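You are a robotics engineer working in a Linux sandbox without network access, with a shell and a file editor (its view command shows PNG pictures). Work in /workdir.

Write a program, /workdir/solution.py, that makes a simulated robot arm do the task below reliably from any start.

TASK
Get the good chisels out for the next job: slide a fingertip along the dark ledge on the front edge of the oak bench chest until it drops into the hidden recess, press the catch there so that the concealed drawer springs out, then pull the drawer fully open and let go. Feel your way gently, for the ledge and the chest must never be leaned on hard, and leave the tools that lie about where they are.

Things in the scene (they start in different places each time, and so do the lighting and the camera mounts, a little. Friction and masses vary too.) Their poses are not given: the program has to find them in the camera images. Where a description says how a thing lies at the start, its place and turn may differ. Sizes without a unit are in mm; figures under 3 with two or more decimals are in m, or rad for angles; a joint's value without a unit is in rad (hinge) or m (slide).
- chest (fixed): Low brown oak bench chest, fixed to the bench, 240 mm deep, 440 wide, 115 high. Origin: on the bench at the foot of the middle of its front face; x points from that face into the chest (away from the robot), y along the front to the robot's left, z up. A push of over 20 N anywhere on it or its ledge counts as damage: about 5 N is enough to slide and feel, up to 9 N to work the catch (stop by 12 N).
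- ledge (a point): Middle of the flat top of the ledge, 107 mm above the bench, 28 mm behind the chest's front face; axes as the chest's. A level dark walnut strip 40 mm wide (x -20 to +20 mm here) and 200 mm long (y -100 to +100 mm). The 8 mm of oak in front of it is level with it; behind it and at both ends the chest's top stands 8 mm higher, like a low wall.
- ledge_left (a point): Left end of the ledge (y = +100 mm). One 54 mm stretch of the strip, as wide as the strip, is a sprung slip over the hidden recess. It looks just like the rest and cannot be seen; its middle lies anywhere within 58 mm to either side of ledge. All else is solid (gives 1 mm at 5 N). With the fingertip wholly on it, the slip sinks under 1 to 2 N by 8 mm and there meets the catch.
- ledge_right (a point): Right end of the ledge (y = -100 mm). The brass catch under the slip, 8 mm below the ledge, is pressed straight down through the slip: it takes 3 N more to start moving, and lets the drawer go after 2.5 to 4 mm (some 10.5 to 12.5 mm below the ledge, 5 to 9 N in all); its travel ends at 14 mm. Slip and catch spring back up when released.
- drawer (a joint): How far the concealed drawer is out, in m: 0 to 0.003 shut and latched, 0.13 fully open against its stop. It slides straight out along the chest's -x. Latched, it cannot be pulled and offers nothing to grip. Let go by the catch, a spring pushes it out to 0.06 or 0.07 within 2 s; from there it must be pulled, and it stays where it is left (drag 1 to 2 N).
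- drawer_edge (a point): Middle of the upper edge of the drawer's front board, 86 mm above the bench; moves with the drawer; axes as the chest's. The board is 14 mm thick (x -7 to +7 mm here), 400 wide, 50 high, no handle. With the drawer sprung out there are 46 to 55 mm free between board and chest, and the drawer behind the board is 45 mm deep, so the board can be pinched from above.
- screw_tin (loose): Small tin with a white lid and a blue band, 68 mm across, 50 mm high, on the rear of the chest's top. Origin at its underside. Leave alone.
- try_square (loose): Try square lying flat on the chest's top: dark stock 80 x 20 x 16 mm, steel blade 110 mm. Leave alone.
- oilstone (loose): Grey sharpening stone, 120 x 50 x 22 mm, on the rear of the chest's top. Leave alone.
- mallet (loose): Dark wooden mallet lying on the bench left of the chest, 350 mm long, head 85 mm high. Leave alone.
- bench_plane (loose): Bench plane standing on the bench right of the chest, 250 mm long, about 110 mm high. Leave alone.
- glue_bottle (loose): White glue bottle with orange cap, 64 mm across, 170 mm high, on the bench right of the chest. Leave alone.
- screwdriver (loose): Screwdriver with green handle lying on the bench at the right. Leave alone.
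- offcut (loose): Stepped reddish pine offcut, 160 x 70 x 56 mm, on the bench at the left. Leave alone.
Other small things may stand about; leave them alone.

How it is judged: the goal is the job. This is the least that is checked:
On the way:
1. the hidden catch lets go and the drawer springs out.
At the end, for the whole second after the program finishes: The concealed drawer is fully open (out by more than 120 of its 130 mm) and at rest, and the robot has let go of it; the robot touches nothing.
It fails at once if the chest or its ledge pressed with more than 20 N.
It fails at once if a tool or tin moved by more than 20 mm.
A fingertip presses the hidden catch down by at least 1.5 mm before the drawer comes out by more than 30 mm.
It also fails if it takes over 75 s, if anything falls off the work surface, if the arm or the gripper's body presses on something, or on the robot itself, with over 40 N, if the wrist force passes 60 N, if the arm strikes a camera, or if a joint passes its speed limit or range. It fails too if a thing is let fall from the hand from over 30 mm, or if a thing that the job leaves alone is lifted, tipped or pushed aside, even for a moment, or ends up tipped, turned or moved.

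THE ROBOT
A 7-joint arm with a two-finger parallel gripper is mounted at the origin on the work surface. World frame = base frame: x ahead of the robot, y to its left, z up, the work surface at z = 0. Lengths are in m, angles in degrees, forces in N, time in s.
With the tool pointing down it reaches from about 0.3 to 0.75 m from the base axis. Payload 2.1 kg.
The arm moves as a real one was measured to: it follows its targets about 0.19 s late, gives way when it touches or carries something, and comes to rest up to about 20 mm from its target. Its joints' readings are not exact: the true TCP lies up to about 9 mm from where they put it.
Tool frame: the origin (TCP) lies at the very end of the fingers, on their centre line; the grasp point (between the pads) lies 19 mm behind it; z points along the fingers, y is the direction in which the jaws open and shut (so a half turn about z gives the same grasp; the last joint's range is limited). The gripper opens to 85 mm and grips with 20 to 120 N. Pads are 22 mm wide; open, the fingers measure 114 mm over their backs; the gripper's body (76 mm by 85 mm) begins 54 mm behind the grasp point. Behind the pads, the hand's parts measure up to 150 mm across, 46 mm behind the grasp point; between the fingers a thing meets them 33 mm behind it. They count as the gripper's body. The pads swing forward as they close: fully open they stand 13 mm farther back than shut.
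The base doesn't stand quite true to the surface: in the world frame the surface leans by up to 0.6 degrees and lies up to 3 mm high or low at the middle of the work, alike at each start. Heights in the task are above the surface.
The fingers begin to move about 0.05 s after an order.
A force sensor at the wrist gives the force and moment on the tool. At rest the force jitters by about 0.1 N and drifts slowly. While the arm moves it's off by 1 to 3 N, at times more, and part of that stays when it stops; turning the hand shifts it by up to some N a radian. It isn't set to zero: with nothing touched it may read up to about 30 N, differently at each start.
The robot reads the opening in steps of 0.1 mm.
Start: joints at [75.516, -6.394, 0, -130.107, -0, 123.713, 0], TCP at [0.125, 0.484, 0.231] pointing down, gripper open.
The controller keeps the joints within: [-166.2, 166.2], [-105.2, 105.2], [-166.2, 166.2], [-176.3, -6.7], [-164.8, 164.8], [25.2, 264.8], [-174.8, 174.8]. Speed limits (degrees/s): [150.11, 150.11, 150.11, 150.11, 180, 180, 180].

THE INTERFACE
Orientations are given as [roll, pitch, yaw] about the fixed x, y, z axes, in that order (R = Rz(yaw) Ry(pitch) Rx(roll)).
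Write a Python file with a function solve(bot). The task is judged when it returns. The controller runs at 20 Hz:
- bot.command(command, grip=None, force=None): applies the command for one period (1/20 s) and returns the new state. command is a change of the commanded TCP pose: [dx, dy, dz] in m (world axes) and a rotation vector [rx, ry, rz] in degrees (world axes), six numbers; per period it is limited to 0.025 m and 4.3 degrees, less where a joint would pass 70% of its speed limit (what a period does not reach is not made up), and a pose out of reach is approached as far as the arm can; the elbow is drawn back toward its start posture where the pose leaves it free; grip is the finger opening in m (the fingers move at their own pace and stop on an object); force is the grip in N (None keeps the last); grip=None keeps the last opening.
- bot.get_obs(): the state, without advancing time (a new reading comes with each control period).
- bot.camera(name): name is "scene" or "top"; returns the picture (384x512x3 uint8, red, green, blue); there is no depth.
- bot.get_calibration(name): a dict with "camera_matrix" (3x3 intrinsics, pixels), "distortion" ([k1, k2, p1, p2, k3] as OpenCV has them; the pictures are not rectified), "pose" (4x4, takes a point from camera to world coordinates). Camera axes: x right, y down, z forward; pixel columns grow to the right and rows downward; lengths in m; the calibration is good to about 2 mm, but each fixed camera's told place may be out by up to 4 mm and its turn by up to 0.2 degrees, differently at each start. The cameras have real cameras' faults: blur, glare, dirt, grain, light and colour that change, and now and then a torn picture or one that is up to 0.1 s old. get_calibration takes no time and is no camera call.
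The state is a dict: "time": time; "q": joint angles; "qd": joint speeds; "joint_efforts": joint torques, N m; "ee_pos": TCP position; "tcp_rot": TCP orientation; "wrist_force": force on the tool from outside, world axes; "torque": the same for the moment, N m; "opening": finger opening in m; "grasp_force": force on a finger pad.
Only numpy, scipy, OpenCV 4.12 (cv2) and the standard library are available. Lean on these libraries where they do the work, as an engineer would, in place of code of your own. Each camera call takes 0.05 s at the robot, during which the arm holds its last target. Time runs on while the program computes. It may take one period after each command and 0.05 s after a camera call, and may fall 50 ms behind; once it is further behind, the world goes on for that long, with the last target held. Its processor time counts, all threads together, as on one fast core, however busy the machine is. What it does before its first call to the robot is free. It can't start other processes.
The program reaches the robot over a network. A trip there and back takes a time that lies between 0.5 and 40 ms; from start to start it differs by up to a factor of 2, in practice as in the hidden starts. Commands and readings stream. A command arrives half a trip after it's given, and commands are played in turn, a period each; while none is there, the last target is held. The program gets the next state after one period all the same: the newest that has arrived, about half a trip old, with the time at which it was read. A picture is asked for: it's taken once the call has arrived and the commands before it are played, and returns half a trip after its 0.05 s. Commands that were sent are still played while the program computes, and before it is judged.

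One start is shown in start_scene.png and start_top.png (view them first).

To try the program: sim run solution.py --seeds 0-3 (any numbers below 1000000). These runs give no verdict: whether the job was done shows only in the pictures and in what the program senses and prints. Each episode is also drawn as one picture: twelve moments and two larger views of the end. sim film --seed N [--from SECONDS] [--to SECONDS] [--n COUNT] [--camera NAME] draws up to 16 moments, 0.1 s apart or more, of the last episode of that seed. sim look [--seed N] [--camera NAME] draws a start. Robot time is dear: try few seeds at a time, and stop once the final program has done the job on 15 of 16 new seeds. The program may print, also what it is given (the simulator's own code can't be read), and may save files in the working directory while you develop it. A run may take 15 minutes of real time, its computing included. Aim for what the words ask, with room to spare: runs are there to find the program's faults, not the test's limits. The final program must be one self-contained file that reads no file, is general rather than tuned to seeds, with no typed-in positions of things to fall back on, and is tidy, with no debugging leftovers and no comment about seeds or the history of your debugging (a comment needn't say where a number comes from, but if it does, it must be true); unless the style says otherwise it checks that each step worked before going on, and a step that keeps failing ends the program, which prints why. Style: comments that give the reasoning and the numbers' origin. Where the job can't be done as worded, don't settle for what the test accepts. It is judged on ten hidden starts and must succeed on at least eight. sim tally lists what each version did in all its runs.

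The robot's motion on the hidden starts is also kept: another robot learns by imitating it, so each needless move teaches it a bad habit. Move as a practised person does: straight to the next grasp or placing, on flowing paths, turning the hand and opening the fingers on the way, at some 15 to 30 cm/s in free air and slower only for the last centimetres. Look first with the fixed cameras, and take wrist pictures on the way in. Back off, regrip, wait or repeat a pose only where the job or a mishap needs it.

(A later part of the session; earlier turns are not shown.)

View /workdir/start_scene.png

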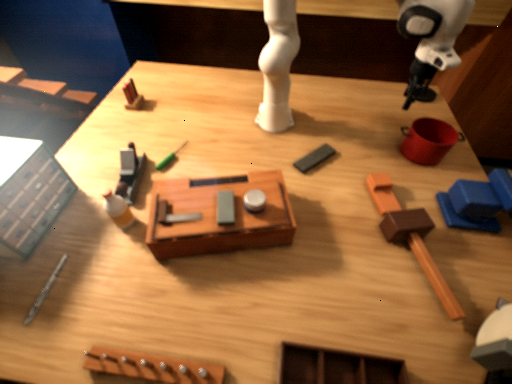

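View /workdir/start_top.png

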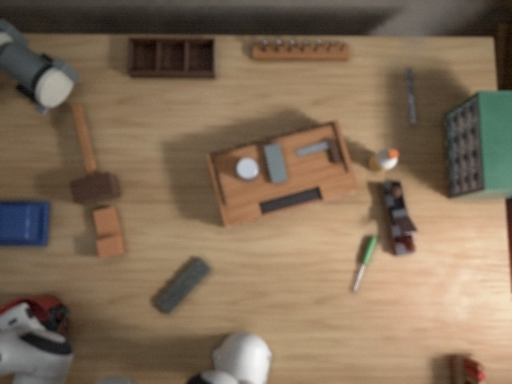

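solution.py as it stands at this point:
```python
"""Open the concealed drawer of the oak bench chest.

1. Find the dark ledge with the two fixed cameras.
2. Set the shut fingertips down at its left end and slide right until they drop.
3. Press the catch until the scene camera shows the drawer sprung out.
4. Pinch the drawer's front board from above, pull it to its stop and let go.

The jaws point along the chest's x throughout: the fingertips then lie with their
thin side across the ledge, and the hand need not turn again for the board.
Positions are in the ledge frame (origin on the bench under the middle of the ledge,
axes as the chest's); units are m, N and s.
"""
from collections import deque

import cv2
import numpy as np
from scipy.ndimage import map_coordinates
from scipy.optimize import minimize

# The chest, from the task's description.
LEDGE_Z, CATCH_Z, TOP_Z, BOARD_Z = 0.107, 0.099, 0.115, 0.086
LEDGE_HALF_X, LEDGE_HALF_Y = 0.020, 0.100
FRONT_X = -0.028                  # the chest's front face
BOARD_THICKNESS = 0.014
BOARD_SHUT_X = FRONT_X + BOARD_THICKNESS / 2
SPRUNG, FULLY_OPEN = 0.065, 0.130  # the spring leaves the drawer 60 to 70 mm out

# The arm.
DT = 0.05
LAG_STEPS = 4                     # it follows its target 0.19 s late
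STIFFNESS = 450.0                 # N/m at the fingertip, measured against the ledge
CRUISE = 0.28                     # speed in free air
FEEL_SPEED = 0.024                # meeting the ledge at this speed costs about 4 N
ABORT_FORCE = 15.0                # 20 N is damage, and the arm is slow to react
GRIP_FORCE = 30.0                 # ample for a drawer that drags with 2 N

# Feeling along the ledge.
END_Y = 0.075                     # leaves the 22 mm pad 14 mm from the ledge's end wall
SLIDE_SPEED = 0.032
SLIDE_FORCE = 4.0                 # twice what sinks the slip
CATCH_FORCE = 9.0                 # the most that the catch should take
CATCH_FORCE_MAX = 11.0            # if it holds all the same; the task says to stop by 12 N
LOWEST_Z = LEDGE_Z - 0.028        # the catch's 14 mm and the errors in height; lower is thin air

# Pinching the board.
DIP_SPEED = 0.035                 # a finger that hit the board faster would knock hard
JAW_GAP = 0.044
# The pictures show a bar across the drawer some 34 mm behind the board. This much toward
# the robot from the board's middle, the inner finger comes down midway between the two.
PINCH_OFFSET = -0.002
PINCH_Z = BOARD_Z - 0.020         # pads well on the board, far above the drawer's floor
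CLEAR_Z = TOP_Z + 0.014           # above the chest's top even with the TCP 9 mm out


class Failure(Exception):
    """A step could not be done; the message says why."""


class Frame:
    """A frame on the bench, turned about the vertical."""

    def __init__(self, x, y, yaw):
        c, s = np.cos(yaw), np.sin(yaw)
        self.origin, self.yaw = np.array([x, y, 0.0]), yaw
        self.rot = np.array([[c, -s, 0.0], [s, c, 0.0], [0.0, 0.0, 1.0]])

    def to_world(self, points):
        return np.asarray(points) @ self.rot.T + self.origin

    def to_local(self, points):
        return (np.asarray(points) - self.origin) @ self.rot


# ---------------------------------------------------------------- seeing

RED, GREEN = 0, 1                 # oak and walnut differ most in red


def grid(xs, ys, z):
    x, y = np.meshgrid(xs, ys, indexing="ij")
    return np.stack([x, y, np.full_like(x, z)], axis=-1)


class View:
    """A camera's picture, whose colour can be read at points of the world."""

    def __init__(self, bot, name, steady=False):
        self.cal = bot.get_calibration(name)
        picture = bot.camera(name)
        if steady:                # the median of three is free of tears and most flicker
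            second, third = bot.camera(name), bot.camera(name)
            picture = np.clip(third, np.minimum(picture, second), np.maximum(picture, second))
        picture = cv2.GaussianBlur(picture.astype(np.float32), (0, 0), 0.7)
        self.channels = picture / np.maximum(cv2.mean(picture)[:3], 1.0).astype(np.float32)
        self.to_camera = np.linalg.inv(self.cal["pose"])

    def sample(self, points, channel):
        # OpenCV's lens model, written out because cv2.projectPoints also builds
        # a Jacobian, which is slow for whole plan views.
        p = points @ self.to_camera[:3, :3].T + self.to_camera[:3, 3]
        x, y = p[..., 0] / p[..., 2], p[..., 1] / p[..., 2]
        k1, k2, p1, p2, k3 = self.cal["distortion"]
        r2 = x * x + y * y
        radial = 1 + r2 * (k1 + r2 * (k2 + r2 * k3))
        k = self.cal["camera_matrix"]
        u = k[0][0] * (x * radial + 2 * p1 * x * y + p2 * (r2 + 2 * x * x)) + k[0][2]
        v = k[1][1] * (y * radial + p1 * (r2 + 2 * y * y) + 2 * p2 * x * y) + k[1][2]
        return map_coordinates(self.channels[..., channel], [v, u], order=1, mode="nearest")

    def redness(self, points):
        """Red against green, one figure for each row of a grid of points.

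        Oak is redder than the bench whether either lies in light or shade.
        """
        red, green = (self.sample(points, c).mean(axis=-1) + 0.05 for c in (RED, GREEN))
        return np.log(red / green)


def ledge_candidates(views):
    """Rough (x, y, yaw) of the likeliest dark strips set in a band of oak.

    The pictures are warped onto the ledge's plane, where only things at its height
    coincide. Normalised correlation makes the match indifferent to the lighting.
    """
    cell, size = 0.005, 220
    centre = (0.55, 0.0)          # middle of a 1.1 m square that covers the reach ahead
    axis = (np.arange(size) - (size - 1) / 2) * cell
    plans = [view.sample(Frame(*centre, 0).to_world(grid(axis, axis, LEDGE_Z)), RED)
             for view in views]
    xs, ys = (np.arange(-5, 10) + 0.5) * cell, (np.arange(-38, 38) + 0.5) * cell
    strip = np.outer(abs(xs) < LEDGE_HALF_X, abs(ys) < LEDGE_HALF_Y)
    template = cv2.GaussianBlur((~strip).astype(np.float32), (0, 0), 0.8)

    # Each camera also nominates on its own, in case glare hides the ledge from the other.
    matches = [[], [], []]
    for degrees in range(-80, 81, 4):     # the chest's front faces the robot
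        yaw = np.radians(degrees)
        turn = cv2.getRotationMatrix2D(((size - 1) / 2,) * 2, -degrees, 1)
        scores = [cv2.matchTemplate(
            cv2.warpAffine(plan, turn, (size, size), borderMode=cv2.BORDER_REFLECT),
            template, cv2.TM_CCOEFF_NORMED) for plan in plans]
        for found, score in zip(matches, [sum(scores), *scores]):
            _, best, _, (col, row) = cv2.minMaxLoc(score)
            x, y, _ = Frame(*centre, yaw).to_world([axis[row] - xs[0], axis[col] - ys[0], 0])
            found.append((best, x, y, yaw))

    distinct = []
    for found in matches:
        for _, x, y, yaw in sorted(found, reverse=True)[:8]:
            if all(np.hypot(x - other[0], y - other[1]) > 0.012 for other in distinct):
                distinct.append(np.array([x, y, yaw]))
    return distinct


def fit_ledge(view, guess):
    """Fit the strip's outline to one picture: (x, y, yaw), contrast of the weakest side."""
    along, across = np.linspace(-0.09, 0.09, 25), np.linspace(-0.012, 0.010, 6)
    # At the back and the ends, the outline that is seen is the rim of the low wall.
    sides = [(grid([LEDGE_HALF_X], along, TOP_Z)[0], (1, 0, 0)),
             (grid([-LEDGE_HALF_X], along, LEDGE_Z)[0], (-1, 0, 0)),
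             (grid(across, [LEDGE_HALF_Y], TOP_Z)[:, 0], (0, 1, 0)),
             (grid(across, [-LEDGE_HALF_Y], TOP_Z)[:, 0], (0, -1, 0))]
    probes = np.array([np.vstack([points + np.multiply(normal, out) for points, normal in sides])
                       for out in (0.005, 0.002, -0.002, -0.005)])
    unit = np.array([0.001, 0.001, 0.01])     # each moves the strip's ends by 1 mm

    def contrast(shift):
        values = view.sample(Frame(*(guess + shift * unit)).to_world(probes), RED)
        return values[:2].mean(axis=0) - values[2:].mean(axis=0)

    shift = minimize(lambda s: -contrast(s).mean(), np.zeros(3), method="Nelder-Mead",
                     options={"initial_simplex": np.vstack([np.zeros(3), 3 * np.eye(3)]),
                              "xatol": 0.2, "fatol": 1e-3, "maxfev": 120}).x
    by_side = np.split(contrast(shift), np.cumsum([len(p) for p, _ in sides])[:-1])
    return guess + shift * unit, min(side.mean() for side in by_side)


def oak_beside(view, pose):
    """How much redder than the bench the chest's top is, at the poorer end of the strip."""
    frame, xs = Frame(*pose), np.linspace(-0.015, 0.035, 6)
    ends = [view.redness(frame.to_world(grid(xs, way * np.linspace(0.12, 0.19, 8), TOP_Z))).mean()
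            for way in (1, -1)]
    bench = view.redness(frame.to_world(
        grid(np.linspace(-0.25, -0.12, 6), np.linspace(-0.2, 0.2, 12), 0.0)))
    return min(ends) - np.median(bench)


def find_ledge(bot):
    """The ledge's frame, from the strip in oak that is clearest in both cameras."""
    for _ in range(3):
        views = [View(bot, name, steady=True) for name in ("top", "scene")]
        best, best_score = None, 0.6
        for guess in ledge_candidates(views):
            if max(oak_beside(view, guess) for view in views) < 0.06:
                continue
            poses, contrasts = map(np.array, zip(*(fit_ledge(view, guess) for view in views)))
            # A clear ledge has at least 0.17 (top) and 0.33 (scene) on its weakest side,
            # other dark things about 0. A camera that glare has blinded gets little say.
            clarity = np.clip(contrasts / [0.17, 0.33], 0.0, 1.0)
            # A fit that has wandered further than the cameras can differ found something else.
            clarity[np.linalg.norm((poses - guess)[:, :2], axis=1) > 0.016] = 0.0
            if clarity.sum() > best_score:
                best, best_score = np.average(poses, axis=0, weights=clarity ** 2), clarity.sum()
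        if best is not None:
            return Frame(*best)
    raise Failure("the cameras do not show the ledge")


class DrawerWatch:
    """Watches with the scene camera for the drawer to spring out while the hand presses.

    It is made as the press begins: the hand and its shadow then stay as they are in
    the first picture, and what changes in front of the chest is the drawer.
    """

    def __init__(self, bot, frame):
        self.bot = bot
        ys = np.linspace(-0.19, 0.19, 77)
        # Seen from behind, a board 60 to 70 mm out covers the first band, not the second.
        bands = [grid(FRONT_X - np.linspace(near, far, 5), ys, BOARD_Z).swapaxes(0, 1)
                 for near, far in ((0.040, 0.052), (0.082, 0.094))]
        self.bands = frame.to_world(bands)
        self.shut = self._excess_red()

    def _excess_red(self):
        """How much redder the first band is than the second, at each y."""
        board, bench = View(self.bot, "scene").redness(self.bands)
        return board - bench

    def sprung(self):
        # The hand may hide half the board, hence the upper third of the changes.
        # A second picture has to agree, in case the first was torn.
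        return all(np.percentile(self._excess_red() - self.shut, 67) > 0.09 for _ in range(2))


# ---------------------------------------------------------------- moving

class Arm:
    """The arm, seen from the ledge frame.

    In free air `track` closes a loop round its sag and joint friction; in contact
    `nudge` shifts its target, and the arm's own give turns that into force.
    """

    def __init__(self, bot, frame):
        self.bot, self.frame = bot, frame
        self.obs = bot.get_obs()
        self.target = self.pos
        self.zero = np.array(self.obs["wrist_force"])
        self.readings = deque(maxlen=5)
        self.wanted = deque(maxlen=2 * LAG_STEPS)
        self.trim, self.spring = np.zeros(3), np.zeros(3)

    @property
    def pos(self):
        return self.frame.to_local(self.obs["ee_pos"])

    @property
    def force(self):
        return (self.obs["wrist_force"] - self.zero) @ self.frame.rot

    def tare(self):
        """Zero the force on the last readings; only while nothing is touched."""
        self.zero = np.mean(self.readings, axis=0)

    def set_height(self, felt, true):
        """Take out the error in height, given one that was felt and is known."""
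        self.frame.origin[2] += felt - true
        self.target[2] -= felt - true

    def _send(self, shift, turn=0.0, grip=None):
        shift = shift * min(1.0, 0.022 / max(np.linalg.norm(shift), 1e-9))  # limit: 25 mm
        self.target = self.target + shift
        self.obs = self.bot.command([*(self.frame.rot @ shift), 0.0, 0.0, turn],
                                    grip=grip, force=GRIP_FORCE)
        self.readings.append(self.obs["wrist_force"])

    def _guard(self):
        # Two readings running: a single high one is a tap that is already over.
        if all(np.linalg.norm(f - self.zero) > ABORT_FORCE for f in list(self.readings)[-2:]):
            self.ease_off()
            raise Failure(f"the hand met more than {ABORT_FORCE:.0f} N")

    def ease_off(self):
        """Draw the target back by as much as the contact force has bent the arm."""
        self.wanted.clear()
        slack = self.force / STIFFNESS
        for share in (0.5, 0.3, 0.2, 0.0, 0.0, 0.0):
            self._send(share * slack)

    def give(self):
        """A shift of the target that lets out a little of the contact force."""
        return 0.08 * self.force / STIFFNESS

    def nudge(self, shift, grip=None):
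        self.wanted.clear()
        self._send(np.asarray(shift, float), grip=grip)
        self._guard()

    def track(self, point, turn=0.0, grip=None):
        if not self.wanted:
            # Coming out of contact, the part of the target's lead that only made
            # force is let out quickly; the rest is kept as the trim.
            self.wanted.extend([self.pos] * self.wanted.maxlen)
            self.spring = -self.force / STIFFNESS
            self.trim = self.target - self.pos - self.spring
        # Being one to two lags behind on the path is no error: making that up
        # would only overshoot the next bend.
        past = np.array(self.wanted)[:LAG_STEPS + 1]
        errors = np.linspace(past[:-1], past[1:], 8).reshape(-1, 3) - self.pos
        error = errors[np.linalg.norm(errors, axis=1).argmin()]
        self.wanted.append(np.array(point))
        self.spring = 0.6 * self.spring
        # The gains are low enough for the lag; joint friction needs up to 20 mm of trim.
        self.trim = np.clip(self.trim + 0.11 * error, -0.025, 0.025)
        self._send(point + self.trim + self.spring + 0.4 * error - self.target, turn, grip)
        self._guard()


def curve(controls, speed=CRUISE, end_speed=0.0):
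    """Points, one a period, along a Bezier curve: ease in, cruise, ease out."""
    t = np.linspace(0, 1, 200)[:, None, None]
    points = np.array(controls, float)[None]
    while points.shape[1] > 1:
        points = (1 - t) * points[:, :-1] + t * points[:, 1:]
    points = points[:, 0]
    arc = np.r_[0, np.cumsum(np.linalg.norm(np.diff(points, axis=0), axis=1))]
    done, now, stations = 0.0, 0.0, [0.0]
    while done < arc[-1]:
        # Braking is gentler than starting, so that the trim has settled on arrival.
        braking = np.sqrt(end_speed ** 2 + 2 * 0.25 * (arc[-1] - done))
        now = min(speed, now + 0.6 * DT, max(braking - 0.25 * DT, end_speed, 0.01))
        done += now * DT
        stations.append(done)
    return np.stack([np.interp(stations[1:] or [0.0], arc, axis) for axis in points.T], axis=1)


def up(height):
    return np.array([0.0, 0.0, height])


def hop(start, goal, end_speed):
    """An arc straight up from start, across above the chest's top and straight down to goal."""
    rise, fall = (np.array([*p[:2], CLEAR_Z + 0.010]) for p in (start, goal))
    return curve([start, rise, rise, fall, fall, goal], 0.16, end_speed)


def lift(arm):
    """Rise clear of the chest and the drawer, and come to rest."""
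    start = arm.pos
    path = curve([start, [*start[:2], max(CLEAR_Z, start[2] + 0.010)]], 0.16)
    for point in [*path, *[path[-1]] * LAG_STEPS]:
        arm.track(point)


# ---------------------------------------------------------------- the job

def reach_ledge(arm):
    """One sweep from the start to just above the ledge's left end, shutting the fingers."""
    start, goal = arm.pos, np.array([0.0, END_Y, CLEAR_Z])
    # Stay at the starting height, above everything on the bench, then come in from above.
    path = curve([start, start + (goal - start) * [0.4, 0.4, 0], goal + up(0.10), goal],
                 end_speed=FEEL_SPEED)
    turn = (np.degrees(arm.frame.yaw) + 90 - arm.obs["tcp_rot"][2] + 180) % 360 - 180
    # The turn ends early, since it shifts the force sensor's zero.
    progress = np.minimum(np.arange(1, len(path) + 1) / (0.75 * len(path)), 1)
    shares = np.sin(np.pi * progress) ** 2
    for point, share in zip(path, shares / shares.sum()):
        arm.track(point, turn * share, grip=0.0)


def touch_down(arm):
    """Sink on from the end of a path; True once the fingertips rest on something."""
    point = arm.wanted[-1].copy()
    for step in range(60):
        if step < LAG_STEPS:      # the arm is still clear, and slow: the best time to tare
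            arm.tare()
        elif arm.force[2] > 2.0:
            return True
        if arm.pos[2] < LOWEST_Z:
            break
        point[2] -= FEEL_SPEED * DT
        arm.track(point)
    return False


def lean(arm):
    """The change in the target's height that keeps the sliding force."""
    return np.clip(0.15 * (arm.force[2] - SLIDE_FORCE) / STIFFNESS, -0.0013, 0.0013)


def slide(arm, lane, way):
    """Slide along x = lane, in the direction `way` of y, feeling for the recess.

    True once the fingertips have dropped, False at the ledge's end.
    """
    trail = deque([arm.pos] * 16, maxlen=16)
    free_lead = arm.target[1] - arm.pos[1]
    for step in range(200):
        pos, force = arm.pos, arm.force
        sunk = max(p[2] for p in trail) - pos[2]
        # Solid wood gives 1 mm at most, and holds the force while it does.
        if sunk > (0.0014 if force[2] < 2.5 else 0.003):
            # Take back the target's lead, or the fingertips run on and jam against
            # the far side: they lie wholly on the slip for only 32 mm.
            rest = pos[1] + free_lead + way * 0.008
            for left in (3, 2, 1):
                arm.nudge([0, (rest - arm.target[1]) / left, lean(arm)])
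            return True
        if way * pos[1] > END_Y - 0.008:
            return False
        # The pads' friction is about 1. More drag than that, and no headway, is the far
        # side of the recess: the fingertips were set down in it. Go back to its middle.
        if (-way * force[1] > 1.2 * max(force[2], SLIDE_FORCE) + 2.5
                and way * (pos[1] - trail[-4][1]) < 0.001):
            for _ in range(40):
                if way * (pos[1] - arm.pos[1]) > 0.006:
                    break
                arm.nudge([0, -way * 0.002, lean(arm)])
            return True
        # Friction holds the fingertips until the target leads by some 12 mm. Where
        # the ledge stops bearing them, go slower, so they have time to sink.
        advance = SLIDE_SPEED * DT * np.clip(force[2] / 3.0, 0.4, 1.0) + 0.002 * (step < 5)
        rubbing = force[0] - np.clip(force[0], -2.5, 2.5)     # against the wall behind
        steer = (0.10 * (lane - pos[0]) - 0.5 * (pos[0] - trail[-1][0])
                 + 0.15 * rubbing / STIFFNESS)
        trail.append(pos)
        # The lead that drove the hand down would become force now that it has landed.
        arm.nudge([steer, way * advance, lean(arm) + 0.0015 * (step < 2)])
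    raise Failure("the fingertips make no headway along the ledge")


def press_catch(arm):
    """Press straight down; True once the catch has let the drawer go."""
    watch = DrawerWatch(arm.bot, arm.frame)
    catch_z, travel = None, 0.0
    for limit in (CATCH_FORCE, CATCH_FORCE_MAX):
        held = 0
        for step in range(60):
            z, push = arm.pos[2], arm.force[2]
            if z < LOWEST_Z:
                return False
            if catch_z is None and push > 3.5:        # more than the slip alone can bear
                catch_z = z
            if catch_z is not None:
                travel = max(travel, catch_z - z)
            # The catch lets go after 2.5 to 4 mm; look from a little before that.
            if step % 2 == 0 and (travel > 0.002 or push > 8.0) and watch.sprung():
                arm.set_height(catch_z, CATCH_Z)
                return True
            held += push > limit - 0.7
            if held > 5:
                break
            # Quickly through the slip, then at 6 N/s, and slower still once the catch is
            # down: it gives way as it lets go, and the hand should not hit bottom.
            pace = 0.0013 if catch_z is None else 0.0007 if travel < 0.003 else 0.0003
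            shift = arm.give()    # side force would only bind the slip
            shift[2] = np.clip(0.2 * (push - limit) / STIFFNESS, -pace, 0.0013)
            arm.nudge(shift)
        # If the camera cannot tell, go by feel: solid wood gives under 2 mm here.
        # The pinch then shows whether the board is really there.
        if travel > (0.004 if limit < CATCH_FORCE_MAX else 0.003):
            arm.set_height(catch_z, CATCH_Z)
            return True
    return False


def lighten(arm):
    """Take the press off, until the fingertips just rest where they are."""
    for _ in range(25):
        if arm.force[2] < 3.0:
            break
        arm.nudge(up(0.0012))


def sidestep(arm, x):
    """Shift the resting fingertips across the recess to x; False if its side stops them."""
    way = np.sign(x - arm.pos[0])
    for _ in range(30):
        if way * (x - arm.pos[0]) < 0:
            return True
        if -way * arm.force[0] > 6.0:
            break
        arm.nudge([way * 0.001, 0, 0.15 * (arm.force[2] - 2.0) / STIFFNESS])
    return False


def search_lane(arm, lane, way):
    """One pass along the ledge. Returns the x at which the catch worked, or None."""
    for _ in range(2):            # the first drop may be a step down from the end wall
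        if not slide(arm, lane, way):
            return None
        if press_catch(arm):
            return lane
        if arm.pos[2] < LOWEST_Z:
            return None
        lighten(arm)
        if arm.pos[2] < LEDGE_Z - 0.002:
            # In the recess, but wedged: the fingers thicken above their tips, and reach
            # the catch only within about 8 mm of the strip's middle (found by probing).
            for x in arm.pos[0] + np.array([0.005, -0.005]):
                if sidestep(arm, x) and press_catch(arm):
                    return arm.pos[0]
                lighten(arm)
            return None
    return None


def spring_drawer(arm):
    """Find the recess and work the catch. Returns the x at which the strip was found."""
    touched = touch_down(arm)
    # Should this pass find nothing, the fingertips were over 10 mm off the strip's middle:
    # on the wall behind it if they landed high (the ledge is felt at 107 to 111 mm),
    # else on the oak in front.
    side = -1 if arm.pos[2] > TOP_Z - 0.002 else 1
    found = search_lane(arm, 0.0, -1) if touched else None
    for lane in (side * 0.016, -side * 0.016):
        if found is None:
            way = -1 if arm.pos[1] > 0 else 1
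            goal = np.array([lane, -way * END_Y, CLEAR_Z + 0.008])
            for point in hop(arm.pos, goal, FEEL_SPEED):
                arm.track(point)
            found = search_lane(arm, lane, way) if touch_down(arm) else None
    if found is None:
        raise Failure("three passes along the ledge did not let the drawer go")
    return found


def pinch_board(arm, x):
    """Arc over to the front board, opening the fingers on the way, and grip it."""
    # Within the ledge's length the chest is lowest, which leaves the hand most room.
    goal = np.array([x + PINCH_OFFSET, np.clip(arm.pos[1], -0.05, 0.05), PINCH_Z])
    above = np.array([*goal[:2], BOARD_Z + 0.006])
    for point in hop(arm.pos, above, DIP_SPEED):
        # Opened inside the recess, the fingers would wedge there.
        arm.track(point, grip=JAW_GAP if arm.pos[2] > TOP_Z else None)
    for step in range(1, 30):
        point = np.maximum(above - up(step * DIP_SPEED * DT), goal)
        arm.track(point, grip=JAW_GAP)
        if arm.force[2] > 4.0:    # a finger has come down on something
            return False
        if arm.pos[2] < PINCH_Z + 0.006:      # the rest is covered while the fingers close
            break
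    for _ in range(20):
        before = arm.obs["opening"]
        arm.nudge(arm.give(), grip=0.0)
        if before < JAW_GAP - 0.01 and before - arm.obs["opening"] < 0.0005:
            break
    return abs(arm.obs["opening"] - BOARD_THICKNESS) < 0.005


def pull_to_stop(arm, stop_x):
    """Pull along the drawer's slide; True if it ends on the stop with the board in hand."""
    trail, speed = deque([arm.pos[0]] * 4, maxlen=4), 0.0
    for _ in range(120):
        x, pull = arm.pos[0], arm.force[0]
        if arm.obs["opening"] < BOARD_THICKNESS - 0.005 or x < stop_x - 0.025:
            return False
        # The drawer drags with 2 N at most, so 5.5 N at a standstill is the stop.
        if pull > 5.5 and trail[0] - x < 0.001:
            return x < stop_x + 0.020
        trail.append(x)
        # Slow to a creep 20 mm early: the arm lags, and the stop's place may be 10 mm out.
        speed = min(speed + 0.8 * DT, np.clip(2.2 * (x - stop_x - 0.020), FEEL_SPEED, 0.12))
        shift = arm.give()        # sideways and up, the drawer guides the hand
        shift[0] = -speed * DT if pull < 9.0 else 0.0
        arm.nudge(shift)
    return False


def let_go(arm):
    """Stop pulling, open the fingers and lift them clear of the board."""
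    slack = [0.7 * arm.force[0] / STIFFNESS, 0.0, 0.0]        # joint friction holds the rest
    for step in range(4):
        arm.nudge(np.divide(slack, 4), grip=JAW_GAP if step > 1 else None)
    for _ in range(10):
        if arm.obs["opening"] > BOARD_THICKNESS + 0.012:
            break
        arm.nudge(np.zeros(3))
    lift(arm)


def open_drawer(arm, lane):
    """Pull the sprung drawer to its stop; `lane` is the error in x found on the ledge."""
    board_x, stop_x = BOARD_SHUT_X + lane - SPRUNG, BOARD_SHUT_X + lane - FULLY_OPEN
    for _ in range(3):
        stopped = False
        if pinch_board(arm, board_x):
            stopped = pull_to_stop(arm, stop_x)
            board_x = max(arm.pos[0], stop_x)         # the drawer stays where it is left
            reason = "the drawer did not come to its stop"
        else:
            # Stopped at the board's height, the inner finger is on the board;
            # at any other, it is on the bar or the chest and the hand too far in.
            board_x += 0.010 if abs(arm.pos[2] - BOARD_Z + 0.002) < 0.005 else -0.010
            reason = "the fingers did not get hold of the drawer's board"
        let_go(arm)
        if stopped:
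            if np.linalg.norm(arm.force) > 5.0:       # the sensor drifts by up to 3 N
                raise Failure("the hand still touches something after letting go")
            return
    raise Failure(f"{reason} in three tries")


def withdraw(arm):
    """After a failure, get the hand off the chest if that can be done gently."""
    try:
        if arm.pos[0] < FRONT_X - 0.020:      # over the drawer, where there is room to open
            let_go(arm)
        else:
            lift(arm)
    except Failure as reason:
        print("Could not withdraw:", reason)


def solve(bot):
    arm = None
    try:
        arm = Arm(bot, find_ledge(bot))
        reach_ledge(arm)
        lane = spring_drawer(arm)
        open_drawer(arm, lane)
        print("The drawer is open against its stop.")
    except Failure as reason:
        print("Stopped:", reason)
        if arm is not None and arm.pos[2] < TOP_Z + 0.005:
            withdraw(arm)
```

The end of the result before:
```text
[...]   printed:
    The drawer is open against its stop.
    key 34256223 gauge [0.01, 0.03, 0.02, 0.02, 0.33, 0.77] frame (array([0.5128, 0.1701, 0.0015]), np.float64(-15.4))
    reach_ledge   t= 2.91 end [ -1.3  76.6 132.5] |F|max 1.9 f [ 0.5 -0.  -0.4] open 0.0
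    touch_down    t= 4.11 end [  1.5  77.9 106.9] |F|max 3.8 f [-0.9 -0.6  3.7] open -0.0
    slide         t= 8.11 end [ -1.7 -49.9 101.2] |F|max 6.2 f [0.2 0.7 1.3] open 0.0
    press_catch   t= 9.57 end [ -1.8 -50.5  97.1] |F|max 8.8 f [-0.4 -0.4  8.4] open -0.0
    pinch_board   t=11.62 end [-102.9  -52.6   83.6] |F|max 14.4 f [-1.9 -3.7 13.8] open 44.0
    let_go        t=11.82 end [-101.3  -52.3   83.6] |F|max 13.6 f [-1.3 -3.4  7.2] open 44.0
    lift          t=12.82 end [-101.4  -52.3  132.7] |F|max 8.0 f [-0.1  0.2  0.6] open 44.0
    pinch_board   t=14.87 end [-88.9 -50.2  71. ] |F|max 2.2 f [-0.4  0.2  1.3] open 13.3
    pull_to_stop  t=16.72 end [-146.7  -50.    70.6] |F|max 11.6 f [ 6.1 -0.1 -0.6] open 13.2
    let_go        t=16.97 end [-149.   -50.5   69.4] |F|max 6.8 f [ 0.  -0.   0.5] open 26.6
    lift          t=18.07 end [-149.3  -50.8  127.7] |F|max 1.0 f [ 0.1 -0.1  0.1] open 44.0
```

```bash
cd /workdir; python3 - <<'E'
s=open('solution.py').read()
def sub(a,b):
    global s
    assert a in s,a
    s=s.replace(a,b)
sub("        self.trim, self.spring = np.zeros(3), np.zeros(3)\n","        self.trim, self.spring = np.zeros(3), np.zeros(3)\n        self.moved = np.zeros(3)  # over the last period\n")
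sub("        self.target = self.target + shift\n","        self.target, before = self.target + shift, self.pos\n")
sub('''        self.readings.append(self.obs["wrist_force"])
''','''        self.moved = self.pos - before
        self.readings.append(self.obs["wrist_force"])
''')
sub('''def slide(arm, lane, way):''','''def steer(arm, lane):
    """The change in the target's x that holds the lane, but yields to the wall behind."""
    rubbing = arm.force[0] - np.clip(arm.force[0], -2.5, 2.5)
    return 0.16 * (lane - arm.pos[0]) - 0.9 * arm.moved[0] + 0.2 * rubbing / STIFFNESS


def slide(arm, lane, way):''')
sub('''        rubbing = force[0] - np.clip(force[0], -2.5, 2.5)     # against the wall behind
        steer = (0.10 * (lane - pos[0]) - 0.5 * (pos[0] - trail[-1][0])
                 + 0.15 * rubbing / STIFFNESS)
''','')
sub("arm.nudge([steer, way","arm.nudge([steer(arm, lane), way")
sub("arm.nudge([0, (rest - arm.target[1]) / left, lean(arm)])","arm.nudge([steer(arm, lane), (rest - arm.target[1]) / left, lean(arm)])")
sub("def press_catch(arm):","def press_catch(arm, lane):")
sub("            shift = arm.give()    # side force would only bind the slip\n","""            shift = arm.give()    # under load, side force would only bind the slip
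            if catch_z is None:
                shift[0] = steer(arm, lane)
""")
sub("        if press_catch(arm):","        if press_catch(arm, lane):")
sub("and press_catch(arm):","and press_catch(arm, x):")
sub("0.0, 0.0, [0.0]\n","0.0, 0.0, []\n"); sub("stations[1:] or [0.0]","stations")
open('solution.py','w').write(s)
E
cat solution.py; cat solution.py wrap.txt > dev.py; sim run dev.py --seeds 3-4;  sim run dev.py --seeds 13
```

```text
"""Open the concealed drawer of the oak bench chest.

1. Find the dark ledge with the two fixed cameras.
2. Set the shut fingertips down at its left end and slide right until they drop.
3. Press the catch until the scene camera shows the drawer sprung out.
4. Pinch the drawer's front board from above, pull it to its stop and let go.

The jaws point along the chest's x throughout: the fingertips then lie with their
thin side across the ledge, and the hand need not turn again for the board.
Positions are in the ledge frame (origin on the bench under the middle of the ledge,
axes as the chest's); units are m, N and s.
"""
from collections import deque

import cv2
import numpy as np
from scipy.ndimage import map_coordinates
from scipy.optimize import minimize

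# The chest, from the task's description.
LEDGE_Z, CATCH_Z, TOP_Z, BOARD_Z = 0.107, 0.099, 0.115, 0.086
LEDGE_HALF_X, LEDGE_HALF_Y = 0.020, 0.100
FRONT_X = -0.028                  # the chest's front face
BOARD_THICKNESS = 0.014
BOARD_SHUT_X = FRONT_X + BOARD_THICKNESS / 2
SPRUNG, FULLY_OPEN = 0.065, 0.130  # the spring leaves the drawer 60 to 70 mm out

# The arm.
DT = 0.05
LAG_STEPS = 4                     # it follows its target 0.19 s late
STIFFNESS = 450.0                 # N/m at the fingertip, measured against the ledge
CRUISE = 0.28                     # speed in free air
FEEL_SPEED = 0.024                # meeting the ledge at this speed costs about 4 N
ABORT_FORCE = 15.0                # 20 N is damage, and the arm is slow to react
GRIP_FORCE = 30.0                 # ample for a drawer that drags with 2 N

# Feeling along the ledge.
END_Y = 0.075                     # leaves the 22 mm pad 14 mm from the ledge's end wall
SLIDE_SPEED = 0.032
SLIDE_FORCE = 4.0                 # twice what sinks the slip
CATCH_FORCE = 9.0                 # the most that the catch should take
CATCH_FORCE_MAX = 11.0            # if it holds all the same; the task says to stop by 12 N
LOWEST_Z = LEDGE_Z - 0.028        # the catch's 14 mm and the errors in height; lower is thin air

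# Pinching the board.
DIP_SPEED = 0.035                 # a finger that hit the board faster would knock hard
JAW_GAP = 0.044
# The pictures show a bar across the drawer some 34 mm behind the board. This much toward
# the robot from the board's middle, the inner finger comes down midway between the two.
PINCH_OFFSET = -0.002
PINCH_Z = BOARD_Z - 0.020         # pads well on the board, far above the drawer's floor
CLEAR_Z = TOP_Z + 0.014           # above the chest's top even with the TCP 9 mm out


class Failure(Exception):
    """A step could not be done; the message says why."""


class Frame:
    """A frame on the bench, turned about the vertical."""

    def __init__(self, x, y, yaw):
        c, s = np.cos(yaw), np.sin(yaw)
        self.origin, self.yaw = np.array([x, y, 0.0]), yaw
        self.rot = np.array([[c, -s, 0.0], [s, c, 0.0], [0.0, 0.0, 1.0]])

    def to_world(self, points):
        return np.asarray(points) @ self.rot.T + self.origin

    def to_local(self, points):
        return (np.asarray(points) - self.origin) @ self.rot


# ---------------------------------------------------------------- seeing

RED, GREEN = 0, 1                 # oak and walnut differ most in red


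def grid(xs, ys, z):
    x, y = np.meshgrid(xs, ys, indexing="ij")
    return np.stack([x, y, np.full_like(x, z)], axis=-1)


class View:
    """A camera's picture, whose colour can be read at points of the world."""

    def __init__(self, bot, name, steady=False):
        self.cal = bot.get_calibration(name)
        picture = bot.camera(name)
        if steady:                # the median of three is free of tears and most flicker
            second, third = bot.camera(name), bot.camera(name)
            picture = np.clip(third, np.minimum(picture, second), np.maximum(picture, second))
        picture = cv2.GaussianBlur(picture.astype(np.float32), (0, 0), 0.7)
        self.channels = picture / np.maximum(cv2.mean(picture)[:3], 1.0).astype(np.float32)
        self.to_camera = np.linalg.inv(self.cal["pose"])

    def sample(self, points, channel):
        # OpenCV's lens model, written out because cv2.projectPoints also builds
        # a Jacobian, which is slow for whole plan views.
        p = points @ self.to_camera[:3, :3].T + self.to_camera[:3, 3]
        x, y = p[..., 0] / p[..., 2], p[..., 1] / p[..., 2]
        k1, k2, p1, p2, k3 = self.cal["distortion"]
        r2 = x * x + y * y
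        radial = 1 + r2 * (k1 + r2 * (k2 + r2 * k3))
        k = self.cal["camera_matrix"]
        u = k[0][0] * (x * radial + 2 * p1 * x * y + p2 * (r2 + 2 * x * x)) + k[0][2]
        v = k[1][1] * (y * radial + p1 * (r2 + 2 * y * y) + 2 * p2 * x * y) + k[1][2]
        return map_coordinates(self.channels[..., channel], [v, u], order=1, mode="nearest")

    def redness(self, points):
        """Red against green, one figure for each row of a grid of points.

        Oak is redder than the bench whether either lies in light or shade.
        """
        red, green = (self.sample(points, c).mean(axis=-1) + 0.05 for c in (RED, GREEN))
        return np.log(red / green)


def ledge_candidates(views):
    """Rough (x, y, yaw) of the likeliest dark strips set in a band of oak.

    The pictures are warped onto the ledge's plane, where only things at its height
    coincide. Normalised correlation makes the match indifferent to the lighting.
    """
    cell, size = 0.005, 220
    centre = (0.55, 0.0)          # middle of a 1.1 m square that covers the reach ahead
    axis = (np.arange(size) - (size - 1) / 2) * cell
    plans = [view.sample(Frame(*centre, 0).to_world(grid(axis, axis, LEDGE_Z)), RED)
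             for view in views]
    xs, ys = (np.arange(-5, 10) + 0.5) * cell, (np.arange(-38, 38) + 0.5) * cell
    strip = np.outer(abs(xs) < LEDGE_HALF_X, abs(ys) < LEDGE_HALF_Y)
    template = cv2.GaussianBlur((~strip).astype(np.float32), (0, 0), 0.8)

    # Each camera also nominates on its own, in case glare hides the ledge from the other.
    matches = [[], [], []]
    for degrees in range(-80, 81, 4):     # the chest's front faces the robot
        yaw = np.radians(degrees)
        turn = cv2.getRotationMatrix2D(((size - 1) / 2,) * 2, -degrees, 1)
        scores = [cv2.matchTemplate(
            cv2.warpAffine(plan, turn, (size, size), borderMode=cv2.BORDER_REFLECT),
            template, cv2.TM_CCOEFF_NORMED) for plan in plans]
        for found, score in zip(matches, [sum(scores), *scores]):
            _, best, _, (col, row) = cv2.minMaxLoc(score)
            x, y, _ = Frame(*centre, yaw).to_world([axis[row] - xs[0], axis[col] - ys[0], 0])
            found.append((best, x, y, yaw))

    distinct = []
    for found in matches:
        for _, x, y, yaw in sorted(found, reverse=True)[:8]:
            if all(np.hypot(x - other[0], y - other[1]) > 0.012 for other in distinct):
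                distinct.append(np.array([x, y, yaw]))
    return distinct


def fit_ledge(view, guess):
    """Fit the strip's outline to one picture: (x, y, yaw), contrast of the weakest side."""
    along, across = np.linspace(-0.09, 0.09, 25), np.linspace(-0.012, 0.010, 6)
    # At the back and the ends, the outline that is seen is the rim of the low wall.
    sides = [(grid([LEDGE_HALF_X], along, TOP_Z)[0], (1, 0, 0)),
             (grid([-LEDGE_HALF_X], along, LEDGE_Z)[0], (-1, 0, 0)),
             (grid(across, [LEDGE_HALF_Y], TOP_Z)[:, 0], (0, 1, 0)),
             (grid(across, [-LEDGE_HALF_Y], TOP_Z)[:, 0], (0, -1, 0))]
    probes = np.array([np.vstack([points + np.multiply(normal, out) for points, normal in sides])
                       for out in (0.005, 0.002, -0.002, -0.005)])
    unit = np.array([0.001, 0.001, 0.01])     # each moves the strip's ends by 1 mm

    def contrast(shift):
        values = view.sample(Frame(*(guess + shift * unit)).to_world(probes), RED)
        return values[:2].mean(axis=0) - values[2:].mean(axis=0)

    shift = minimize(lambda s: -contrast(s).mean(), np.zeros(3), method="Nelder-Mead",
                     options={"initial_simplex": np.vstack([np.zeros(3), 3 * np.eye(3)]),
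                              "xatol": 0.2, "fatol": 1e-3, "maxfev": 120}).x
    by_side = np.split(contrast(shift), np.cumsum([len(p) for p, _ in sides])[:-1])
    return guess + shift * unit, min(side.mean() for side in by_side)


def oak_beside(view, pose):
    """How much redder than the bench the chest's top is, at the poorer end of the strip."""
    frame, xs = Frame(*pose), np.linspace(-0.015, 0.035, 6)
    ends = [view.redness(frame.to_world(grid(xs, way * np.linspace(0.12, 0.19, 8), TOP_Z))).mean()
            for way in (1, -1)]
    bench = view.redness(frame.to_world(
        grid(np.linspace(-0.25, -0.12, 6), np.linspace(-0.2, 0.2, 12), 0.0)))
    return min(ends) - np.median(bench)


def find_ledge(bot):
    """The ledge's frame, from the strip in oak that is clearest in both cameras."""
    for _ in range(3):
        views = [View(bot, name, steady=True) for name in ("top", "scene")]
        best, best_score = None, 0.6
        for guess in ledge_candidates(views):
            if max(oak_beside(view, guess) for view in views) < 0.06:
                continue
            poses, contrasts = map(np.array, zip(*(fit_ledge(view, guess) for view in views)))
            # A clear ledge has at least 0.17 (top) and 0.33 (scene) on its weakest side,
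            # other dark things about 0. A camera that glare has blinded gets little say.
            clarity = np.clip(contrasts / [0.17, 0.33], 0.0, 1.0)
            # A fit that has wandered further than the cameras can differ found something else.
            clarity[np.linalg.norm((poses - guess)[:, :2], axis=1) > 0.016] = 0.0
            if clarity.sum() > best_score:
                best, best_score = np.average(poses, axis=0, weights=clarity ** 2), clarity.sum()
        if best is not None:
            return Frame(*best)
    raise Failure("the cameras do not show the ledge")


class DrawerWatch:
    """Watches with the scene camera for the drawer to spring out while the hand presses.

    It is made as the press begins: the hand and its shadow then stay as they are in
    the first picture, and what changes in front of the chest is the drawer.
    """

    def __init__(self, bot, frame):
        self.bot = bot
        ys = np.linspace(-0.19, 0.19, 77)
        # Seen from behind, a board 60 to 70 mm out covers the first band, not the second.
        bands = [grid(FRONT_X - np.linspace(near, far, 5), ys, BOARD_Z).swapaxes(0, 1)
                 for near, far in ((0.040, 0.052), (0.082, 0.094))]
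        self.bands = frame.to_world(bands)
        self.shut = self._excess_red()

    def _excess_red(self):
        """How much redder the first band is than the second, at each y."""
        board, bench = View(self.bot, "scene").redness(self.bands)
        return board - bench

    def sprung(self):
        # The hand may hide half the board, hence the upper third of the changes.
        # A second picture has to agree, in case the first was torn.
        return all(np.percentile(self._excess_red() - self.shut, 67) > 0.09 for _ in range(2))


# ---------------------------------------------------------------- moving

class Arm:
    """The arm, seen from the ledge frame.

    In free air `track` closes a loop round its sag and joint friction; in contact
    `nudge` shifts its target, and the arm's own give turns that into force.
    """

    def __init__(self, bot, frame):
        self.bot, self.frame = bot, frame
        self.obs = bot.get_obs()
        self.target = self.pos
        self.zero = np.array(self.obs["wrist_force"])
        self.readings = deque(maxlen=5)
        self.wanted = deque(maxlen=2 * LAG_STEPS)
        self.trim, self.spring = np.zeros(3), np.zeros(3)
        self.moved = np.zeros(3)  # over the last period

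    @property
    def pos(self):
        return self.frame.to_local(self.obs["ee_pos"])

    @property
    def force(self):
        return (self.obs["wrist_force"] - self.zero) @ self.frame.rot

    def tare(self):
        """Zero the force on the last readings; only while nothing is touched."""
        self.zero = np.mean(self.readings, axis=0)

    def set_height(self, felt, true):
        """Take out the error in height, given one that was felt and is known."""
        self.frame.origin[2] += felt - true
        self.target[2] -= felt - true

    def _send(self, shift, turn=0.0, grip=None):
        shift = shift * min(1.0, 0.022 / max(np.linalg.norm(shift), 1e-9))  # limit: 25 mm
        self.target, before = self.target + shift, self.pos
        self.obs = self.bot.command([*(self.frame.rot @ shift), 0.0, 0.0, turn],
                                    grip=grip, force=GRIP_FORCE)
        self.moved = self.pos - before
        self.readings.append(self.obs["wrist_force"])

    def _guard(self):
        # Two readings running: a single high one is a tap that is already over.
        if all(np.linalg.norm(f - self.zero) > ABORT_FORCE for f in list(self.readings)[-2:]):
            self.ease_off()
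            raise Failure(f"the hand met more than {ABORT_FORCE:.0f} N")

    def ease_off(self):
        """Draw the target back by as much as the contact force has bent the arm."""
        self.wanted.clear()
        slack = self.force / STIFFNESS
        for share in (0.5, 0.3, 0.2, 0.0, 0.0, 0.0):
            self._send(share * slack)

    def give(self):
        """A shift of the target that lets out a little of the contact force."""
        return 0.08 * self.force / STIFFNESS

    def nudge(self, shift, grip=None):
        self.wanted.clear()
        self._send(np.asarray(shift, float), grip=grip)
        self._guard()

    def track(self, point, turn=0.0, grip=None):
        if not self.wanted:
            # Coming out of contact, the part of the target's lead that only made
            # force is let out quickly; the rest is kept as the trim.
            self.wanted.extend([self.pos] * self.wanted.maxlen)
            self.spring = -self.force / STIFFNESS
            self.trim = self.target - self.pos - self.spring
        # Being one to two lags behind on the path is no error: making that up
        # would only overshoot the next bend.
        past = np.array(self.wanted)[:LAG_STEPS + 1]
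        errors = np.linspace(past[:-1], past[1:], 8).reshape(-1, 3) - self.pos
        error = errors[np.linalg.norm(errors, axis=1).argmin()]
        self.wanted.append(np.array(point))
        self.spring = 0.6 * self.spring
        # The gains are low enough for the lag; joint friction needs up to 20 mm of trim.
        self.trim = np.clip(self.trim + 0.11 * error, -0.025, 0.025)
        self._send(point + self.trim + self.spring + 0.4 * error - self.target, turn, grip)
        self._guard()


def curve(controls, speed=CRUISE, end_speed=0.0):
    """Points, one a period, along a Bezier curve: ease in, cruise, ease out."""
    t = np.linspace(0, 1, 200)[:, None, None]
    points = np.array(controls, float)[None]
< truncated lines 326-366 >
...rame.yaw) + 90 - arm.obs["tcp_rot"][2] + 180) % 360 - 180
    # The turn ends early, since it shifts the force sensor's zero.
    progress = np.minimum(np.arange(1, len(path) + 1) / (0.75 * len(path)), 1)
    shares = np.sin(np.pi * progress) ** 2
    for point, share in zip(path, shares / shares.sum()):
        arm.track(point, turn * share, grip=0.0)


def touch_down(arm):
    """Sink on from the end of a path; True once the fingertips rest on something."""
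    point = arm.wanted[-1].copy()
    for step in range(60):
        if step < LAG_STEPS:      # the arm is still clear, and slow: the best time to tare
            arm.tare()
        elif arm.force[2] > 2.0:
            return True
        if arm.pos[2] < LOWEST_Z:
            break
        point[2] -= FEEL_SPEED * DT
        arm.track(point)
    return False


def lean(arm):
    """The change in the target's height that keeps the sliding force."""
    return np.clip(0.15 * (arm.force[2] - SLIDE_FORCE) / STIFFNESS, -0.0013, 0.0013)


def steer(arm, lane):
    """The change in the target's x that holds the lane, but yields to the wall behind."""
    rubbing = arm.force[0] - np.clip(arm.force[0], -2.5, 2.5)
    return 0.16 * (lane - arm.pos[0]) - 0.9 * arm.moved[0] + 0.2 * rubbing / STIFFNESS


def slide(arm, lane, way):
    """Slide along x = lane, in the direction `way` of y, feeling for the recess.

    True once the fingertips have dropped, False at the ledge's end.
    """
    trail = deque([arm.pos] * 16, maxlen=16)
    free_lead = arm.target[1] - arm.pos[1]
    for step in range(200):
        pos, force = arm.pos, arm.force
        sunk = max(p[2] for p in trail) - pos[2]
        # Solid wood gives 1 mm at most, and holds the force while it does.
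        if sunk > (0.0014 if force[2] < 2.5 else 0.003):
            # Take back the target's lead, or the fingertips run on and jam against
            # the far side: they lie wholly on the slip for only 32 mm.
            rest = pos[1] + free_lead + way * 0.008
            for left in (3, 2, 1):
                arm.nudge([steer(arm, lane), (rest - arm.target[1]) / left, lean(arm)])
            return True
        if way * pos[1] > END_Y - 0.008:
            return False
        # The pads' friction is about 1. More drag than that, and no headway, is the far
        # side of the recess: the fingertips were set down in it. Go back to its middle.
        if (-way * force[1] > 1.2 * max(force[2], SLIDE_FORCE) + 2.5
                and way * (pos[1] - trail[-4][1]) < 0.001):
            for _ in range(40):
                if way * (pos[1] - arm.pos[1]) > 0.006:
                    break
                arm.nudge([0, -way * 0.002, lean(arm)])
            return True
        # Friction holds the fingertips until the target leads by some 12 mm. Where
        # the ledge stops bearing them, go slower, so they have time to sink.
        advance = SLIDE_SPEED * DT * np.clip(force[2] / 3.0, 0.4, 1.0) + 0.002 * (step < 5)
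        trail.append(pos)
        # The lead that drove the hand down would become force now that it has landed.
        arm.nudge([steer(arm, lane), way * advance, lean(arm) + 0.0015 * (step < 2)])
    raise Failure("the fingertips make no headway along the ledge")


def press_catch(arm, lane):
    """Press straight down; True once the catch has let the drawer go."""
    watch = DrawerWatch(arm.bot, arm.frame)
    catch_z, travel = None, 0.0
    for limit in (CATCH_FORCE, CATCH_FORCE_MAX):
        held = 0
        for step in range(60):
            z, push = arm.pos[2], arm.force[2]
            if z < LOWEST_Z:
                return False
            if catch_z is None and push > 3.5:        # more than the slip alone can bear
                catch_z = z
            if catch_z is not None:
                travel = max(travel, catch_z - z)
            # The catch lets go after 2.5 to 4 mm; look from a little before that.
            if step % 2 == 0 and (travel > 0.002 or push > 8.0) and watch.sprung():
                arm.set_height(catch_z, CATCH_Z)
                return True
            held += push > limit - 0.7
            if held > 5:
                break
            # Quickly through the slip, then at 6 N/s, and slower still once the catch is
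            # down: it gives way as it lets go, and the hand should not hit bottom.
            pace = 0.0013 if catch_z is None else 0.0007 if travel < 0.003 else 0.0003
            shift = arm.give()    # under load, side force would only bind the slip
            if catch_z is None:
                shift[0] = steer(arm, lane)
            shift[2] = np.clip(0.2 * (push - limit) / STIFFNESS, -pace, 0.0013)
            arm.nudge(shift)
        # If the camera cannot tell, go by feel: solid wood gives under 2 mm here.
        # The pinch then shows whether the board is really there.
        if travel > (0.004 if limit < CATCH_FORCE_MAX else 0.003):
            arm.set_height(catch_z, CATCH_Z)
            return True
    return False


def lighten(arm):
    """Take the press off, until the fingertips just rest where they are."""
    for _ in range(25):
        if arm.force[2] < 3.0:
            break
        arm.nudge(up(0.0012))


def sidestep(arm, x):
    """Shift the resting fingertips across the recess to x; False if its side stops them."""
    way = np.sign(x - arm.pos[0])
    for _ in range(30):
        if way * (x - arm.pos[0]) < 0:
            return True
        if -way * arm.force[0] > 6.0:
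            break
        arm.nudge([way * 0.001, 0, 0.15 * (arm.force[2] - 2.0) / STIFFNESS])
    return False


def search_lane(arm, lane, way):
    """One pass along the ledge. Returns the x at which the catch worked, or None."""
    for _ in range(2):            # the first drop may be a step down from the end wall
        if not slide(arm, lane, way):
            return None
        if press_catch(arm, lane):
            return lane
        if arm.pos[2] < LOWEST_Z:
            return None
        lighten(arm)
        if arm.pos[2] < LEDGE_Z - 0.002:
            # In the recess, but wedged: the fingers thicken above their tips, and reach
            # the catch only within about 8 mm of the strip's middle (found by probing).
            for x in arm.pos[0] + np.array([0.005, -0.005]):
                if sidestep(arm, x) and press_catch(arm, x):
                    return arm.pos[0]
                lighten(arm)
            return None
    return None


def spring_drawer(arm):
    """Find the recess and work the catch. Returns the x at which the strip was found."""
    touched = touch_down(arm)
    # Should this pass find nothing, the fingertips were over 10 mm off the strip's middle:
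    # on the wall behind it if they landed high (the ledge is felt at 107 to 111 mm),
    # else on the oak in front.
    side = -1 if arm.pos[2] > TOP_Z - 0.002 else 1
    found = search_lane(arm, 0.0, -1) if touched else None
    for lane in (side * 0.016, -side * 0.016):
        if found is None:
            way = -1 if arm.pos[1] > 0 else 1
            goal = np.array([lane, -way * END_Y, CLEAR_Z + 0.008])
            for point in hop(arm.pos, goal, FEEL_SPEED):
                arm.track(point)
            found = search_lane(arm, lane, way) if touch_down(arm) else None
    if found is None:
        raise Failure("three passes along the ledge did not let the drawer go")
    return found


def pinch_board(arm, x):
    """Arc over to the front board, opening the fingers on the way, and grip it."""
    # Within the ledge's length the chest is lowest, which leaves the hand most room.
    goal = np.array([x + PINCH_OFFSET, np.clip(arm.pos[1], -0.05, 0.05), PINCH_Z])
    above = np.array([*goal[:2], BOARD_Z + 0.006])
    for point in hop(arm.pos, above, DIP_SPEED):
        # Opened inside the recess, the fingers would wedge there.
        arm.track(point, grip=JAW_GAP if arm.pos[2] > TOP_Z else None)
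    for step in range(1, 30):
        point = np.maximum(above - up(step * DIP_SPEED * DT), goal)
        arm.track(point, grip=JAW_GAP)
        if arm.force[2] > 4.0:    # a finger has come down on something
            return False
        if arm.pos[2] < PINCH_Z + 0.006:      # the rest is covered while the fingers close
            break
    for _ in range(20):
        before = arm.obs["opening"]
        arm.nudge(arm.give(), grip=0.0)
        if before < JAW_GAP - 0.01 and before - arm.obs["opening"] < 0.0005:
            break
    return abs(arm.obs["opening"] - BOARD_THICKNESS) < 0.005


def pull_to_stop(arm, stop_x):
    """Pull along the drawer's slide; True if it ends on the stop with the board in hand."""
    trail, speed = deque([arm.pos[0]] * 4, maxlen=4), 0.0
    for _ in range(120):
        x, pull = arm.pos[0], arm.force[0]
        if arm.obs["opening"] < BOARD_THICKNESS - 0.005 or x < stop_x - 0.025:
            return False
        # The drawer drags with 2 N at most, so 5.5 N at a standstill is the stop.
        if pull > 5.5 and trail[0] - x < 0.001:
            return x < stop_x + 0.020
        trail.append(x)
        # Slow to a creep 20 mm early: the arm lags, and the stop's place may be 10 mm out.
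        speed = min(speed + 0.8 * DT, np.clip(2.2 * (x - stop_x - 0.020), FEEL_SPEED, 0.12))
        shift = arm.give()        # sideways and up, the drawer guides the hand
        shift[0] = -speed * DT if pull < 9.0 else 0.0
        arm.nudge(shift)
    return False


def let_go(arm):
    """Stop pulling, open the fingers and lift them clear of the board."""
    slack = [0.7 * arm.force[0] / STIFFNESS, 0.0, 0.0]        # joint friction holds the rest
    for step in range(4):
        arm.nudge(np.divide(slack, 4), grip=JAW_GAP if step > 1 else None)
    for _ in range(10):
        if arm.obs["opening"] > BOARD_THICKNESS + 0.012:
            break
        arm.nudge(np.zeros(3))
    lift(arm)


def open_drawer(arm, lane):
    """Pull the sprung drawer to its stop; `lane` is the error in x found on the ledge."""
    board_x, stop_x = BOARD_SHUT_X + lane - SPRUNG, BOARD_SHUT_X + lane - FULLY_OPEN
    for _ in range(3):
        stopped = False
        if pinch_board(arm, board_x):
            stopped = pull_to_stop(arm, stop_x)
            board_x = max(arm.pos[0], stop_x)         # the drawer stays where it is left
            reason = "the drawer did not come to its stop"
        else:
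            # Stopped at the board's height, the inner finger is on the board;
            # at any other, it is on the bar or the chest and the hand too far in.
            board_x += 0.010 if abs(arm.pos[2] - BOARD_Z + 0.002) < 0.005 else -0.010
            reason = "the fingers did not get hold of the drawer's board"
        let_go(arm)
        if stopped:
            if np.linalg.norm(arm.force) > 5.0:       # the sensor drifts by up to 3 N
                raise Failure("the hand still touches something after letting go")
            return
    raise Failure(f"{reason} in three tries")


def withdraw(arm):
    """After a failure, get the hand off the chest if that can be done gently."""
    try:
        if arm.pos[0] < FRONT_X - 0.020:      # over the drawer, where there is room to open
            let_go(arm)
        else:
            lift(arm)
    except Failure as reason:
        print("Could not withdraw:", reason)


def solve(bot):
    arm = None
    try:
        arm = Arm(bot, find_ledge(bot))
        reach_ledge(arm)
        lane = spring_drawer(arm)
        open_drawer(arm, lane)
        print("The drawer is open against its stop.")
    except Failure as reason:
        print("Stopped:", reason)
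        if arm is not None and arm.pos[2] < TOP_Z + 0.005:
            withdraw(arm)
seed 3: ran (15.71 s, 0.09 s of it while the program computed)
  peaks (forces smoothed over 0.04 s; joint_speed as a share of its limit): {'wrist_N': 7.31, 'joint_speed': 0.26}
  printed:
    The drawer is open against its stop.
    key 35657077 gauge [0.01, 0.03, 0.89, 1.19] frame (array([ 0.6253, -0.1162,  0.0047]), np.float64(1.9))
    reach_ledge   t= 3.85 end [ -1.2  78.4 135.3] |F|max 2.3 f [-0.2 -0.3 -0.5] open 0.0
    touch_down    t= 4.90 end [  3.3  75.7 110.7] |F|max 2.4 f [-0.8  0.5  2.1] open -0.0
    slide         t= 7.15 end [ -3.6   6.7 106. ] |F|max 6.5 f [-0.8  0.8  0.9] open -0.0
    press_catch   t= 8.31 end [-2.7  5.9 98.1] |F|max 7.0 f [-2.6  0.9  6.4] open -0.0
    pinch_board   t=11.01 end [-87.5   6.1  70.6] |F|max 7.1 f [-1.   0.4  0.4] open 13.3
    pull_to_stop  t=12.96 end [-150.4    7.    70.2] |F|max 9.3 f [ 5.7  0.1 -0.6] open 13.3
    let_go        t=13.21 end [-152.9    6.9   68.8] |F|max 6.4 f [-0.8  0.4  0.1] open 26.6
    lift          t=14.31 end [-154.8    7.7  127.1] |F|max 1.5 f [-0.1  0.2 -0.1] open 44.0
seed 4: ran (13.92 s)
  peaks (forces smoothed over 0.04 s; joint_speed as a share of its limit): {'wrist_N': 7.51, 'joint_speed': 0.28}
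  printed:
    The drawer is open against its stop.
    key 33427825 gauge [0.01, 0.06, 0.32, 0.67] frame (array([ 0.5989, -0.0702,  0.0033]), np.float64(6.2))
    reach_ledge   t= 3.56 end [ -1.1  78.4 135.3] |F|max 2.1 f [ 0.6 -0.  -0.1] open 0.0
    touch_down    t= 4.66 end [  3.3  75.7 109.6] |F|max 3.3 f [-0.8 -0.   3.2] open -0.0
    slide         t= 5.61 end [ -1.   44.2 106.7] |F|max 6.8 f [-0.1  0.8  1.1] open 0.0
    press_catch   t= 6.66 end [-1.  42.2 97.4] |F|max 6.7 f [-1.5  0.5  6.3] open -0.0
    pinch_board   t= 9.37 end [-86.7  42.3  71.1] |F|max 6.6 f [-1.1 -0.8  0.2] open 13.2
    pull_to_stop  t=11.17 end [-146.6   42.8   70.7] |F|max 9.7 f [ 5.6 -0.1 -0.4] open 13.2
    let_go        t=11.42 end [-149.2   42.5   69.3] |F|max 6.6 f [-0.7 -0.  -0.1] open 26.6
    lift          t=12.52 end [-150.9   42.9  126.4] |F|max 1.0 f [-0.2 -0.1  0.2] open 44.0
seed 3 drawn, picture: /workdir/pics/film_48_3.png
seed 4 drawn, picture: /workdir/pics/film_48_4.png
2 run
seed 13: ran (14.17 s, 0.05 s of it while the program computed)
  peaks (forces smoothed over 0.04 s; joint_speed as a share of its limit): {'wrist_N': 7.39, 'joint_speed': 0.31}
  printed:
    The drawer is open against its stop.
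    key 36690947 gauge [0.0, 0.01, 0.48, 0.72] frame (array([0.6908, 0.0417, 0.0029]), np.float64(13.3))
    reach_ledge   t= 3.61 end [ -0.6  77.4 131.4] |F|max 1.7 f [ 0.5 -0.1 -0.3] open 0.0
    touch_down    t= 4.66 end [  1.   75.9 109.3] |F|max 2.6 f [-1.   0.5  2.4] open -0.0
    slide         t= 5.66 end [1.000e-01 4.790e+01 1.049e+02] |F|max 7.8 f [-0.4  1.5  1.2] open -0.0
    press_catch   t= 6.81 end [ 0.2 45.2 96.5] |F|max 6.7 f [-1.7  0.7  6.5] open -0.0
    pinch_board   t= 9.52 end [-87.4  45.3  70.9] |F|max 7.1 f [-0.7 -0.2  0.3] open 13.2
    pull_to_stop  t=11.42 end [-150.    46.1   70.6] |F|max 5.9 f [ 5.8 -0.1 -1.3] open 13.2
    let_go        t=11.67 end [-151.9   45.8   69.7] |F|max 6.6 f [-0.4 -0.5 -0.1] open 26.6
    lift          t=12.77 end [-154.1   45.9  128.3] |F|max 1.2 f [ 0.1 -0.3  0.1] open 44.0
seed 13 drawn, picture: /workdir/pics/film_49_13.png
1 run
```

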